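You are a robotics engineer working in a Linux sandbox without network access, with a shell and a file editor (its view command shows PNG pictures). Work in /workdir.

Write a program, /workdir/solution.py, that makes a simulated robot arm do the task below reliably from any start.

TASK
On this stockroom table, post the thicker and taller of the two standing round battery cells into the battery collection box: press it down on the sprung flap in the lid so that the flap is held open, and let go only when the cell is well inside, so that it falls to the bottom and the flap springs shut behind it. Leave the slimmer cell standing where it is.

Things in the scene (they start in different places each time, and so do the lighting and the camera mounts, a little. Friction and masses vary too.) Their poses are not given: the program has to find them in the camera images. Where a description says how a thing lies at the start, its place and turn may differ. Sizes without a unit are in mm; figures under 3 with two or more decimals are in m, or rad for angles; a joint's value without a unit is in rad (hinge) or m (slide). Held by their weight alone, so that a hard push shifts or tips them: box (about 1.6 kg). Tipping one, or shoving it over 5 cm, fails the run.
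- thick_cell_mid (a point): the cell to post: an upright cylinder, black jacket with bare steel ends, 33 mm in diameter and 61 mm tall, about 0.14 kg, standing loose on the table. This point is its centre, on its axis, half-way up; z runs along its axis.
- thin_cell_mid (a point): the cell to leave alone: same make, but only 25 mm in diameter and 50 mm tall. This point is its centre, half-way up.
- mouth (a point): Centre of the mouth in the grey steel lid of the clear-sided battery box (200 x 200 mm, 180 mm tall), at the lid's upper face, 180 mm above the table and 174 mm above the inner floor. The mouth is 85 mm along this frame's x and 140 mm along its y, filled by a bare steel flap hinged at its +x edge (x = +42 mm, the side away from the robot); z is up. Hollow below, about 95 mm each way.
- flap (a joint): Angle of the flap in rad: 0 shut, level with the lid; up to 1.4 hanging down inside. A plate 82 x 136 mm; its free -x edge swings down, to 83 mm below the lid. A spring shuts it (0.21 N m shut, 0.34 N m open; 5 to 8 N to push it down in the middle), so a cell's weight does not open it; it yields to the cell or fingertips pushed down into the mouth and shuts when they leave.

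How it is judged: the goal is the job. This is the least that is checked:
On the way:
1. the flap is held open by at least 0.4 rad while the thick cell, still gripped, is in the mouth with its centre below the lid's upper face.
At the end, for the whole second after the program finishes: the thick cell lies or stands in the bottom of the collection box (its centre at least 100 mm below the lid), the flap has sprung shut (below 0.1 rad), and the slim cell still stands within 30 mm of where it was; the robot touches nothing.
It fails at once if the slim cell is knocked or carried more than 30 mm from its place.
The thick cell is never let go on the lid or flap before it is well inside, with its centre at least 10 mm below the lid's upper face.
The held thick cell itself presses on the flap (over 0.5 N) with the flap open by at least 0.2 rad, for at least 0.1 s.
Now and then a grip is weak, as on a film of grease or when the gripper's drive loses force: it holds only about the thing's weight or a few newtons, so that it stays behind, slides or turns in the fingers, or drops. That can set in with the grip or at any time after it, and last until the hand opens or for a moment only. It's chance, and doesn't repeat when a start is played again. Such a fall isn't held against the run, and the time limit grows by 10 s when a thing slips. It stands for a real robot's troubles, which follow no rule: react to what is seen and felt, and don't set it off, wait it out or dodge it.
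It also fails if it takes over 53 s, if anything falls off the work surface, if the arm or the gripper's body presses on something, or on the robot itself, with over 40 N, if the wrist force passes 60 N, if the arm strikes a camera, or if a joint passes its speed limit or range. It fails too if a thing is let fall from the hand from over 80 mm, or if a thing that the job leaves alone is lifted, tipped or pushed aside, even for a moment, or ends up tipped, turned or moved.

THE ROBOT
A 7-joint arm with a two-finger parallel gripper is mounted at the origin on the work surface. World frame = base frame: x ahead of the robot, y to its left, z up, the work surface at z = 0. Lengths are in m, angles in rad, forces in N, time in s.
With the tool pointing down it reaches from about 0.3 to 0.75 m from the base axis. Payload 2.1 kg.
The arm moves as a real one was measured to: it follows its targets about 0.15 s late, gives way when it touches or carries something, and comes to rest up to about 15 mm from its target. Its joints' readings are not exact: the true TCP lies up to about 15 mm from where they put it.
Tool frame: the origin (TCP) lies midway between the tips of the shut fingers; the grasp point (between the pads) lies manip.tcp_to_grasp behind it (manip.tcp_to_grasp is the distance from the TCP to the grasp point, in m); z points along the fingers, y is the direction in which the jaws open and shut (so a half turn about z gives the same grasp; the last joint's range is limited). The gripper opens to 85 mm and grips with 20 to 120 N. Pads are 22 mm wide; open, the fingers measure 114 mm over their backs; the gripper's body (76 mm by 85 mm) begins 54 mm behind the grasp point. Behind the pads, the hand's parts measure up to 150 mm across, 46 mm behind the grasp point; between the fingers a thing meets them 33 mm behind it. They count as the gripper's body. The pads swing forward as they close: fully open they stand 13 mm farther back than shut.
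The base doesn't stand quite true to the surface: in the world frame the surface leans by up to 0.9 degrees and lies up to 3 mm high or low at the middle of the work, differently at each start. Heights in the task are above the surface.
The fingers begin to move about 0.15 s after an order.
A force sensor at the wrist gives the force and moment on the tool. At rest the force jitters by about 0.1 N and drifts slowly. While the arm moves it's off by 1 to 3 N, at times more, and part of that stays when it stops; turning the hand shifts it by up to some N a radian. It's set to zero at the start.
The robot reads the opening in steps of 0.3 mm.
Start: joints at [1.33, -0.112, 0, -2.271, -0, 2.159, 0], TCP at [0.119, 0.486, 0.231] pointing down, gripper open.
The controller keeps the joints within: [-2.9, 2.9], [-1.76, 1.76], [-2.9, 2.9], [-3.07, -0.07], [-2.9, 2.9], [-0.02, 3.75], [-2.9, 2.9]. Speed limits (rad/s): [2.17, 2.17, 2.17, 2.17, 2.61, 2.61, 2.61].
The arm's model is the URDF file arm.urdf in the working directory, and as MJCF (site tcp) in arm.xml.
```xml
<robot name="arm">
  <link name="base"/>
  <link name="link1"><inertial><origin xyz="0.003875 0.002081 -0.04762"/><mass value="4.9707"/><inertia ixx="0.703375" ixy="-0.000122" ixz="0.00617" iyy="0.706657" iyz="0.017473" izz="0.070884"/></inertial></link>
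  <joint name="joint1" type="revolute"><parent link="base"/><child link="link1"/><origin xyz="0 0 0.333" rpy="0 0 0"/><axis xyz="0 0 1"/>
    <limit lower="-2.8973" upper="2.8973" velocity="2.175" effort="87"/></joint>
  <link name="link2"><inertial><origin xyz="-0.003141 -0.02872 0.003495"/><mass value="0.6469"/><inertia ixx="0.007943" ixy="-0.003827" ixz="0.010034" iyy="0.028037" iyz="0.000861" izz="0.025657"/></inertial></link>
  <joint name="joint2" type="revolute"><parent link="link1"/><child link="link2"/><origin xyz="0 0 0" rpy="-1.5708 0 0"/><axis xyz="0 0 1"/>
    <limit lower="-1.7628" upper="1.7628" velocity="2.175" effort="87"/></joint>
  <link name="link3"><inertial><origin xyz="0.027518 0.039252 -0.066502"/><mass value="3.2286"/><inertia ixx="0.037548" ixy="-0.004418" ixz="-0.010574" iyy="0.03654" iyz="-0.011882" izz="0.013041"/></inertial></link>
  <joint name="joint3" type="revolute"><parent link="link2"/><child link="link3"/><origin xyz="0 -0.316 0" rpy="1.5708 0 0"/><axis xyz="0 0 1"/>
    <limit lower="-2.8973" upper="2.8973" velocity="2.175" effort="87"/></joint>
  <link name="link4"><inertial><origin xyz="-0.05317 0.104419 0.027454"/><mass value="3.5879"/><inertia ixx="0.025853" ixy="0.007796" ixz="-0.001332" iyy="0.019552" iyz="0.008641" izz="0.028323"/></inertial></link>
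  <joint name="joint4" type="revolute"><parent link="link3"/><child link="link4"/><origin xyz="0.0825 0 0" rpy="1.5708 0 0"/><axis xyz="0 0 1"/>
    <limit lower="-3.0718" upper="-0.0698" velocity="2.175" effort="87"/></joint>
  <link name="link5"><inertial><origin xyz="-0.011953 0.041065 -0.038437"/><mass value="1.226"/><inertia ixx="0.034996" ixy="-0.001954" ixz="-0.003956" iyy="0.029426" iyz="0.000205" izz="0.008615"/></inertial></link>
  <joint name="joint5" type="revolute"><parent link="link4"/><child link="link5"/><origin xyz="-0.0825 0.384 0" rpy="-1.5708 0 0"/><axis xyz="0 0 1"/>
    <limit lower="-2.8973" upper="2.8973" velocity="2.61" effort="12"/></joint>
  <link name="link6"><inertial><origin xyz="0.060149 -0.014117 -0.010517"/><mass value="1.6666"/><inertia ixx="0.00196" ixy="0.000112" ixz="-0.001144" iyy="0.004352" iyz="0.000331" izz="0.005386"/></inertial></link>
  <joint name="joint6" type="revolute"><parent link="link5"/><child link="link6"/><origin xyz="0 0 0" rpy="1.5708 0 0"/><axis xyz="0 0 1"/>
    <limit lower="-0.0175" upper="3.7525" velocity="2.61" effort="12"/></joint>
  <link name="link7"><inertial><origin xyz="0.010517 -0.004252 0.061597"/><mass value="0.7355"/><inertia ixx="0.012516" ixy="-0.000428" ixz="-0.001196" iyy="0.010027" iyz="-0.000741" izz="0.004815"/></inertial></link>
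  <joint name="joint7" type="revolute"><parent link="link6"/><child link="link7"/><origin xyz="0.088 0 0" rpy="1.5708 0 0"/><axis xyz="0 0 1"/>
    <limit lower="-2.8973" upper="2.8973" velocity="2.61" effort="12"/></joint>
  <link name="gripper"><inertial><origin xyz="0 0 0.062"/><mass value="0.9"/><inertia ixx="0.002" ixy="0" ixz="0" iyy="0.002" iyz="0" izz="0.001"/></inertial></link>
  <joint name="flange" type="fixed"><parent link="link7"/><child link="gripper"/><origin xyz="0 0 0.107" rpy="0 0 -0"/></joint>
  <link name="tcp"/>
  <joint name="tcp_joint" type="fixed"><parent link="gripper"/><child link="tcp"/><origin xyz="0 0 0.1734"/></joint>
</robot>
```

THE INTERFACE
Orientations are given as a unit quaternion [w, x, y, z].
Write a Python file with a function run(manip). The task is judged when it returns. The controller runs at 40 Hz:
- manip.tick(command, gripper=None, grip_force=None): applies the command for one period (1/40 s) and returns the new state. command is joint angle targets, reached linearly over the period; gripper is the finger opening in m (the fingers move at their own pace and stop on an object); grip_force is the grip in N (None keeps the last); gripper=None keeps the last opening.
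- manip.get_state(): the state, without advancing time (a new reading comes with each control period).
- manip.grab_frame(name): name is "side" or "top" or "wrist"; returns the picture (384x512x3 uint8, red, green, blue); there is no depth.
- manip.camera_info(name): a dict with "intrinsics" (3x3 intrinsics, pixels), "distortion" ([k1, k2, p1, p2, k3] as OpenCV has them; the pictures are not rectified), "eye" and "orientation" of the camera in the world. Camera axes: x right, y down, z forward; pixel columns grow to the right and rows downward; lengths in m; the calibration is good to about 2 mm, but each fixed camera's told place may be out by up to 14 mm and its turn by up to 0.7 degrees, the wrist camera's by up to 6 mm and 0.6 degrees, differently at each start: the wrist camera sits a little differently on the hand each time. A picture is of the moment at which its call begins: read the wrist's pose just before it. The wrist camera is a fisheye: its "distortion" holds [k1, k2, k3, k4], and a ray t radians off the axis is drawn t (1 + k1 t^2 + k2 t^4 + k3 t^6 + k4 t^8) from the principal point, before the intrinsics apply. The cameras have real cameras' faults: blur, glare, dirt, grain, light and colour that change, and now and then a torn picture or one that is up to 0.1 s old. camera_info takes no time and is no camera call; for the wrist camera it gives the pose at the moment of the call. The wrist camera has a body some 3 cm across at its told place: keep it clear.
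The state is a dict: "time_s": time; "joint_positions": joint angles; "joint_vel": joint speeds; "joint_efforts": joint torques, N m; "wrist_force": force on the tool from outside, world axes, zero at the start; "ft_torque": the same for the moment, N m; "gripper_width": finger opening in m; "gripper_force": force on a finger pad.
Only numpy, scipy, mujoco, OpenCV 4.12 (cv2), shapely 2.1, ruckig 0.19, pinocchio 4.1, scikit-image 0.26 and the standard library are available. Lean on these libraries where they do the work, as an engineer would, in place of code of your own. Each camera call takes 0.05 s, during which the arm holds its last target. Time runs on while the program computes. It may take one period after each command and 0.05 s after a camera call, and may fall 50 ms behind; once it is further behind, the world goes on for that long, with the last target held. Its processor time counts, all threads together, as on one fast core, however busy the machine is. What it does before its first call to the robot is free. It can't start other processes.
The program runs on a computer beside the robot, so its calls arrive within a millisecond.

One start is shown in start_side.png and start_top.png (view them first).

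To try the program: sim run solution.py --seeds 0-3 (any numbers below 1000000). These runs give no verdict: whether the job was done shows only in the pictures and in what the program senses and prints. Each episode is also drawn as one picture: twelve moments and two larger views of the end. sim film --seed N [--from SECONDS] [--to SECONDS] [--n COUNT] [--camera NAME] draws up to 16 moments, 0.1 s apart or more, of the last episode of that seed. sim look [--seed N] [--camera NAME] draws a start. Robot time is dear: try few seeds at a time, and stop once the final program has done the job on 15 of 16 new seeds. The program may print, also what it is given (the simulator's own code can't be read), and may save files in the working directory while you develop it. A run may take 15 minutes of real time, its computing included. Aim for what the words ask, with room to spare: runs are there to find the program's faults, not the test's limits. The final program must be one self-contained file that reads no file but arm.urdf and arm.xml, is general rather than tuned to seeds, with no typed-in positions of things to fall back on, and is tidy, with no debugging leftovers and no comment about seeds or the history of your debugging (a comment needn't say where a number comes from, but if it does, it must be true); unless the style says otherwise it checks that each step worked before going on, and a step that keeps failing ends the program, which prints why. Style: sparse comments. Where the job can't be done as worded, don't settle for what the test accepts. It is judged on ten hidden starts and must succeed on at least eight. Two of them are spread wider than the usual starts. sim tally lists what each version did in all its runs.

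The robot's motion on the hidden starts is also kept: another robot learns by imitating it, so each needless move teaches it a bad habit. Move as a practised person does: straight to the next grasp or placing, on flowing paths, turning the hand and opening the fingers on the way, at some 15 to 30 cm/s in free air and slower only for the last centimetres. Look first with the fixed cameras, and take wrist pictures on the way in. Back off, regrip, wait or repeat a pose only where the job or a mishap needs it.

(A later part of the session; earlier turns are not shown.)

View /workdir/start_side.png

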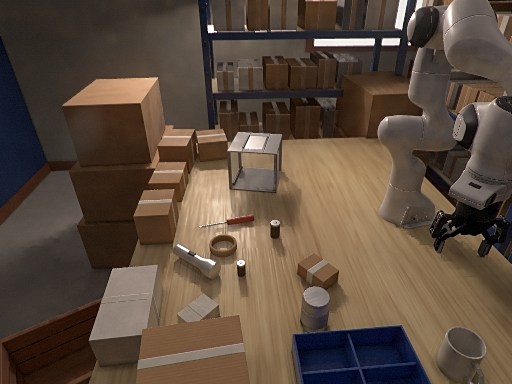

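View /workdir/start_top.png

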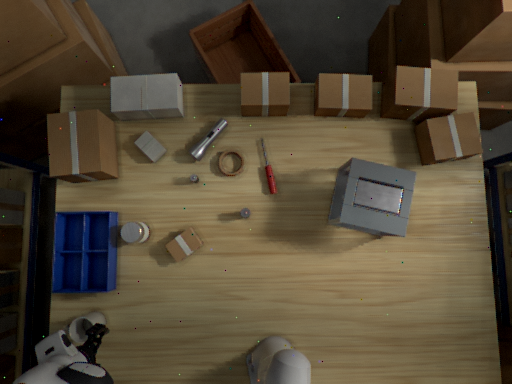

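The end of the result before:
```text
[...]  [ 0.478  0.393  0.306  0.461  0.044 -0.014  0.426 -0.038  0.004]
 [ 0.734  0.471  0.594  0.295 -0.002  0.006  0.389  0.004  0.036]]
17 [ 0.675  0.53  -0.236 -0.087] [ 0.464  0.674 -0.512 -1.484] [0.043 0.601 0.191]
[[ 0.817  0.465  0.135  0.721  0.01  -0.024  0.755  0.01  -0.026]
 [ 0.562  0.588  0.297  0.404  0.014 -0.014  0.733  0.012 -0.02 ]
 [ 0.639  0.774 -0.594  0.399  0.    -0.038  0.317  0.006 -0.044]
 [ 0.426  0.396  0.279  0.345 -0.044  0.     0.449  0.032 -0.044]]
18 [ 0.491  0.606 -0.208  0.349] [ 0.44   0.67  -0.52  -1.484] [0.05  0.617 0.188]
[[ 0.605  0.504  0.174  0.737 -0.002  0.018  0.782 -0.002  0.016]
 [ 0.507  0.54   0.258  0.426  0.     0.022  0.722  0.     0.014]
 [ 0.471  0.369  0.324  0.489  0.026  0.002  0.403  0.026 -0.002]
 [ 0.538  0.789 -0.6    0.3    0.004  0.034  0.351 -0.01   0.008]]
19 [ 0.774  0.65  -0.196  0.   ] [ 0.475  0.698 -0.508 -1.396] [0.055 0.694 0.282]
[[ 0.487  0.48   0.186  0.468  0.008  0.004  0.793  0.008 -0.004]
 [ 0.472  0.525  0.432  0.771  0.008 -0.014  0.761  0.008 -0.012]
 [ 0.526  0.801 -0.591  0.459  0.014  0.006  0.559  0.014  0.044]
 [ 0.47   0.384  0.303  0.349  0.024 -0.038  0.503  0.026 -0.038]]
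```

```bash
cd /workdir; cat > dev/fly_tail.py <<'E'

import mujoco, pickle
from ruckig import Ruckig, InputParameter, Trajectory
DT=1/40
def profile(length, speed, acc=1.0, jerk=6.0):
    inp=InputParameter(1); inp.target_position=[max(length,1e-6)]
    inp.max_velocity=[speed]; inp.max_acceleration=[acc]; inp.max_jerk=[jerk]
    tr=Trajectory(1); Ruckig(1).calculate(inp,tr); return tr
class Arm:
    def __init__(s,manip):
        s.manip=manip
        s.m=mujoco.MjModel.from_xml_path('arm.xml'); s.d=mujoco.MjData(s.m)
        s.state=manip.get_state(); s.q=s.state['joint_positions'].copy()
        p,R=s.fk(s.q); s.goal=np.r_[p,np.arctan2(R[1,0],R[0,0])]; s.moves=[]; s.log=[]; s.pics=[]
    def fk(s,q):
        s.d.qpos[:]=q; mujoco.mj_kinematics(s.m,s.d); mujoco.mj_comPos(s.m,s.d)
        return s.d.site_xpos[0].copy(), s.d.site_xmat[0].reshape(3,3).copy()
    def ik(s,p,R):
        q=s.q.copy(); J=np.zeros((6,7))
        for _ in range(3):
            p0,R0=s.fk(q); mujoco.mj_jacSite(s.m,s.d,J[:3],J[3:],0)
            e=np.r_[p-p0,cv2.Rodrigues(R@R0.T)[0].ravel()]
            free=[0,1,3,4,5,6]
            q[free]+=np.linalg.solve(J[:,free].T@J[:,free]+1e-4*np.eye(6),J[:,free].T@e)
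        return q
    def go(s,goal,speed=.28):
        delta=np.asarray(goal)-s.goal; L=max(np.linalg.norm(delta[:3]),abs(delta[3])*.2,1e-6)
        tr=profile(L,speed); s.moves.append((s.manip.get_state()['time_s'],tr,delta,L)); s.goal=np.array(goal); return tr.duration
    def step(s,**k):
        t=s.manip.get_state()['time_s']+DT
        x=s.goal.copy()
        for t0,tr,delta,L in s.moves: x-=delta*(1-tr.at_time(min(t-t0,tr.duration))[0][0]/L)
        s.q=s.ik(x[:3],rot_z(x[3])@np.diag([1,-1,-1.]))
        s.state=s.manip.tick(s.q,**k); s.log.append((s.state,x,s.q.copy(),s.fk(s.state['joint_positions'])))
    def snap(s,tag):
        st=s.manip.get_state(); info=s.manip.camera_info('wrist'); im=s.manip.grab_frame('wrist')
        s.pics.append(dict(tag=tag,state=st,info=info,img=im,tcp=s.fk(st['joint_positions'])))
    def run(s,T,tag=None,every=.4,**k):
        t0=s.manip.get_state()['time_s']; last=t0
        while True:
            s.step(**k); t=s.state['time_s']
            if t-t0>=T: break
            if tag and t-last>=every: s.snap(tag); last=t
def run(manip):
    top,side=[View(manip.grab_frame(n),manip.camera_info(n)) for n in('top','side')]
    b=find_box(top)[0]; c=find_cells(top,side)
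    c=c[np.argsort(-np.maximum(c[:,3],c[:,6])-np.minimum(c[:,0],.5))][:2]
    cell=c[c[:,3].argmax()]; xy=cell[1:3]+cell[4:6]/2
    a=Arm(manip); a.snap('start')
    T=a.go([*xy,.2,b[3]]); a.run(T-.3,'fly')
    T=a.go([*xy,.09,b[3]],.15); a.run(T+.8,'down',.3); a.snap('low')
    T=a.go([*xy,.30,b[3]]); a.run(T-.3,gripper=.033)
    T=a.go([b[1],b[2],.30,b[3]]); a.run(T-.2,'carry')
    T=a.go([b[1],b[2],.24,b[3]],.1); a.run(T+.8,'box',.3); a.snap('boxlow')
    name='/workdir/data/f_%d.pkl'%int(side.eye[0]*1e9)
    pickle.dump(dict(log=a.log,pics=a.pics,box=b,cells=c,xy=xy),open(name,'wb')); print(name)
E
cat dev/vis.py dev/fly_tail.py > dev/fly.py
sim run dev/fly.py --seeds 3-6 | tee dev/log.txt; awk '/^seed/{s=$2; sub(":","",s)} /pkl/{print "mv " $1 " data/f" s ".pkl"}' dev/log.txt | sh
```

```text
seed 3: ran (10.44 s, 0.32 s of it while the program computed)
  peaks (forces smoothed over 0.04 s; joint_speed as a share of its limit): {'wrist_N': 2.16, 'joint_speed': 0.3}
  printed:
    /workdir/data/f_554733897.pkl
seed 4: ran (9.61 s, 0.36 s of it while the program computed)
  peaks (forces smoothed over 0.04 s; joint_speed as a share of its limit): {'wrist_N': 2.18, 'joint_speed': 0.32}
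  printed:
    /workdir/data/f_607727686.pkl
seed 5: ran (9.41 s, 0.33 s of it while the program computed)
  peaks (forces smoothed over 0.04 s; joint_speed as a share of its limit): {'wrist_N': 2.21, 'joint_speed': 0.33}
  printed:
    /workdir/data/f_564722308.pkl
seed 6: ran (10.09 s, 0.54 s of it while the program computed)
  peaks (forces smoothed over 0.04 s; joint_speed as a share of its limit): {'wrist_N': 2.18, 'joint_speed': 0.31}
  printed:
    /workdir/data/f_590850780.pkl
seed 3 drawn, picture: /workdir/pics/film_24_3.png
seed 4 drawn, picture: /workdir/pics/film_24_4.png
seed 5 drawn, picture: /workdir/pics/film_24_5.png
seed 6 drawn, picture: /workdir/pics/film_24_6.png
4 run
```

```bash
cd /workdir; cat > dev/m3.py <<'E'
import pickle,cv2,numpy as np,sys
np.set_printoptions(precision=4,suppress=True,linewidth=170)
s=sys.argv[1]
d=pickle.load(open(f'data/f{s}.pkl','rb'))
t=[]
for p in d['pics']:
    im=p['img'][...,::-1].copy(); cv2.putText(im,'%s %.2f z%.3f'%(p['tag'],p['state']['time_s'],p['tcp'][0][2]),(3,15),0,.6,(0,255,0),2); t.append(im)
while len(t)%4: t.append(t[0]*0)
cv2.imwrite('pics/m_f.png',np.vstack([np.hstack(t[i:i+4]) for i in range(0,len(t),4)]))
for st,x,q,(p,R) in d['log'][::6]:
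    Rd=cv2.Rodrigues(np.array([0,0,x[3]]))[0]@np.diag([1,-1,-1])
    print('%.2f'%st['time_s'],x[:3],(p-x[:3])*1000,np.degrees(cv2.Rodrigues(R@Rd.T)[0].ravel()).round(2),st['wrist_force'].round(1),round(st['gripper_width'],4))
p=d['pics'][3];P,R=p['tcp']
from scipy.spatial.transform import Rotation
for p in d['pics'][::5]:
  P,R=p['tcp'];print(R.T@(p['info']['eye']-P), (R.T@Rotation.from_quat(np.roll(p['info']['orientation'],-1)).as_matrix()).ravel())
E
python3 dev/m3.py 3; python3 -c "import matplotlib"
```

View /workdir/pics/m_f.png

View /workdir/pics/film_24_3.png

```text
0.49 [0.1192 0.4854 0.2298] [-0.0175  0.0045 -0.0044] [-0.17  0.04  0.  ] [-0.  -0.1 -0.1] 0.0853
0.64 [0.1238 0.4827 0.2294] [-4.6443  2.6347  0.2159] [-0.19  0.05  1.16] [0.1 0.1 0.1] 0.0853
0.79 [0.1453 0.4703 0.2275] [-23.3642  13.3504   0.8927] [-0.32  0.1   6.13] [-2.4  0.9 -0.9] 0.0853
0.99 [0.1921 0.4432 0.2235] [-36.7769  24.4125  -0.9426] [-0.98  0.49 11.73] [ 1.9  0.1 -0.9] 0.0853
1.14 [0.2284 0.4223 0.2203] [-33.8397  23.0634  -1.6518] [-1.38  0.89 12.3 ] [-0.1  0.5 -1.7] 0.0853
1.29 [0.2646 0.4013 0.2172] [-30.4313  19.1648  -0.6112] [-1.32  1.08 12.16] [ 0.4 -0.4 -0.2] 0.0853
1.49 [0.313  0.3733 0.213 ] [-36.75    20.1078   1.1802] [-0.96  1.02 12.81] [-0.6  1.2 -2. ] 0.0853
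1.64 [0.3492 0.3524 0.2099] [-36.2871  16.1457   3.3811] [-0.54  0.75 12.35] [-0.8 -0.3  0.8] 0.0853
1.84 [0.3976 0.3244 0.2057] [-39.772   12.4692   2.7061] [-0.17  0.4  12.64] [ 2.4 -4.9  0.1] 0.0853
1.99 [0.433  0.3039 0.2027] [-41.9199  14.0033   3.7087] [-0.    0.13 12.36] [-0.5  1.2  0. ] 0.0853
2.14 [0.4573 0.2899 0.1996] [-28.7116   5.5947   3.9354] [0.02 0.01 9.4 ] [-0.7 -1.3  0.6] 0.0853
2.29 [0.4639 0.2861 0.1859] [-9.4302 -4.8501 12.3452] [-0.1   0.12  4.55] [ 2.8 -1.4  0.8] 0.0853
2.49 [0.464  0.286  0.1562] [-3.4852 -5.0754 23.1532] [-0.5   0.71  1.71] [-0.6 -1.3 -1.3] 0.0853
2.64 [0.464  0.286  0.1337] [-3.8913 -2.5736 23.0869] [-0.64  0.94  1.38] [ 1.8  1.1 -1.6] 0.0853
2.84 [0.464 0.286 0.104] [-3.9847 -2.7652 20.9413] [-0.76  1.08  1.3 ] [ 0.8 -0.4  0.7] 0.0853
2.99 [0.464 0.286 0.091] [-4.1292 -2.9653 12.2345] [-0.75  1.01  1.3 ] [-0.4 -0.5 -0.9] 0.0853
3.19 [0.464 0.286 0.09 ] [-3.3473 -2.5776 -4.5794] [-0.75  0.97  1.29] [-0.3 -0.4 -1.5] 0.0853
3.39 [0.464 0.286 0.09 ] [-2.4688 -2.0329 -4.6531] [-0.65  0.8   1.29] [-0.3 -0.6 -0.2] 0.0853
3.54 [0.464 0.286 0.09 ] [-2.4222 -2.0095 -4.6347] [-0.64  0.79  1.29] [-0.2 -0.3 -0.2] 0.0853
3.74 [0.464 0.286 0.09 ] [-2.427  -2.0148 -4.6371] [-0.64  0.79  1.29] [-0.1 -0.4 -0.2] 0.0853
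3.89 [0.464 0.286 0.09 ] [-2.4254 -2.0027 -4.6329] [-0.64  0.79  1.29] [-0.1 -0.4 -0.2] 0.0853
4.09 [0.464  0.286  0.0934] [-2.427  -2.0134 -8.0094] [-0.64  0.79  1.29] [-0.1 -0.4 -0.1] 0.0853
4.24 [0.464  0.286  0.1146] [ -1.3024  -1.3024 -27.3246] [-0.52  0.6   1.29] [ 0.2 -0.6 -1.6] 0.0663
4.39 [0.464  0.286  0.1535] [  5.5441   2.9892 -49.4126] [ 0.23 -0.63  1.29] [-0.3 -0.6 -2.2] 0.0439
4.54 [0.464  0.286  0.1955] [  9.3868   5.536  -51.4979] [ 0.58 -1.13  1.28] [-0.5  1.3 -1.3] 0.033
4.69 [0.464  0.286  0.2375] [  8.4324   5.0949 -44.0139] [ 0.76 -1.35  1.27] [ 0.8 -0.2  1. ] 0.033
4.84 [0.464  0.286  0.2761] [  5.7331   3.5361 -38.3437] [ 0.87 -1.45  1.27] [-0.6  0.5 -2.6] 0.033
4.99 [0.4643 0.2826 0.2968] [  4.2048   6.1542 -21.1684] [ 0.93 -1.51  1.27] [-0.6 -0.6  0.4] 0.033
5.14 [0.4659 0.2615 0.3   ] [ 1.7203 24.1951 -3.0457] [ 0.85 -1.37  1.04] [-0.2  0.9  1.8] 0.033
5.34 [0.4701 0.2088 0.3   ] [ 4.3349 47.076  -3.107 ] [ 0.29 -0.45 -0.64] [-0.3  1.3  0.5] 0.033
5.49 [0.4733 0.1669 0.3   ] [ 8.3387 48.022  -5.5867] [ 0.05  0.03 -1.14] [ 1.   0.4 -1.3] 0.033
5.64 [0.4766 0.125  0.3   ] [ 8.9033 40.4275 -4.2374] [ 0.08  0.12 -1.39] [ 0.5 -1.5  0.5] 0.033
5.84 [0.481  0.0692 0.3   ] [ 4.4198 41.8207 -2.1686] [ 0.15  0.07 -1.42] [-1.5  1.   0. ] 0.033
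5.99 [0.4843 0.0273 0.3   ] [ 2.6013 41.7117 -2.4497] [ 0.16  0.14 -1.33] [-1.1  0.5 -0.2] 0.033
6.19 [ 0.4886 -0.0285  0.3   ] [ 1.3051 37.4816 -2.6899] [ 0.19  0.16 -1.4 ] [ 0.4 -3.4  0.4] 0.033
6.34 [ 0.4919 -0.0704  0.3   ] [-2.7346 41.6672 -2.686 ] [ 0.21  0.14 -1.33] [-0.4  0.9 -0.8] 0.033
6.49 [ 0.4952 -0.1122  0.3   ] [-8.9462 38.6716 -2.0862] [ 0.21  0.04 -1.39] [-0.5 -0.9 -0.3] 0.033
6.69 [ 0.4996 -0.1681  0.3   ] [-11.5655  43.1985  -0.9599] [ 0.12 -0.2  -1.36] [-0.   2.9 -1. ] 0.033
6.84 [ 0.5029 -0.2099  0.3   ] [-11.2494  42.5801  -0.8763] [ 0.   -0.39 -1.31] [ 0.1  0.2 -2. ] 0.033
7.04 [ 0.5072 -0.2658  0.3   ] [-10.4569  40.1907  -1.783 ] [-0.27 -0.72 -1.34] [ 0.4 -3.4 -0.3] 0.033
7.19 [ 0.5105 -0.3074  0.3   ] [-8.5857 43.5075 -2.0007] [-0.59 -1.13 -1.26] [ 0.1 -0.3 -0.7] 0.033
7.34 [ 0.513  -0.3398  0.3   ] [-6.7854 30.2395 -1.6006] [-1.13 -1.72 -1.29] [-0.2 -2.1  0.5] 0.033
7.54 [ 0.514 -0.352  0.298] [-3.49    2.8773 -2.6656] [-1.15 -1.42 -1.25] [ 0.7 -1.9 -0.7] 0.033
7.69 [ 0.514  -0.352   0.2854] [ 0.5431 -3.4726  7.3446] [-0.96 -1.09 -1.09] [-0.1 -1.3  0.4] 0.033
7.89 [ 0.514  -0.352   0.2654] [ 1.1896 -0.4079 15.3235] [-0.3  -0.18 -0.83] [ 0.1 -1.   2.3] 0.033
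8.04 [ 0.514  -0.352   0.2504] [-2.2265  1.6958 13.782 ] [ 0.43  0.92 -0.84] [-0.4 -0.5 -0.1] 0.033
8.24 [ 0.514 -0.352  0.24 ] [-2.2379  1.6302  4.439 ] [ 0.59  1.17 -0.84] [-0.3 -0.3 -0.4] 0.033
8.44 [ 0.514 -0.352  0.24 ] [-2.0897  1.5134 -3.1347] [ 0.55  1.13 -0.84] [ 0.2 -0.4  0.1] 0.033
8.59 [ 0.514 -0.352  0.24 ] [-1.643   1.2101 -2.9883] [ 0.49  1.04 -0.84] [-0.1 -0.4 -0.4] 0.033
8.79 [ 0.514 -0.352  0.24 ] [-1.5847  1.1734 -2.9584] [ 0.49  1.03 -0.84] [ 0.  -0.3 -0.3] 0.033
8.94 [ 0.514 -0.352  0.24 ] [-1.5818  1.1714 -2.9586] [ 0.49  1.03 -0.84] [-0.1 -0.3 -0.2] 0.033
[-0.072  -0.0107 -0.1436] [ 0.0009  0.9585  0.2851 -1.      0.0008  0.0007  0.0004 -0.2851  0.9585]
[-0.072  -0.0107 -0.1436] [ 0.0009  0.9585  0.2851 -1.      0.0007  0.0007  0.0004 -0.2851  0.9585]
[-0.072  -0.0107 -0.1436] [ 0.0009  0.9585  0.2851 -1.      0.0008  0.0007  0.0004 -0.2851  0.9585]
[-0.072  -0.0107 -0.1436] [ 0.0009  0.9585  0.2851 -1.      0.0008  0.0007  0.0004 -0.2851  0.9585]
[-0.072  -0.0107 -0.1436] [ 0.0009  0.9585  0.2851 -1.      0.0008  0.0007  0.0004 -0.2851  0.9585]
Traceback (most recent call last):
  File "<string>", line 1, in <module>
    import matplotlib
ModuleNotFoundError: No module named 'matplotlib'
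```

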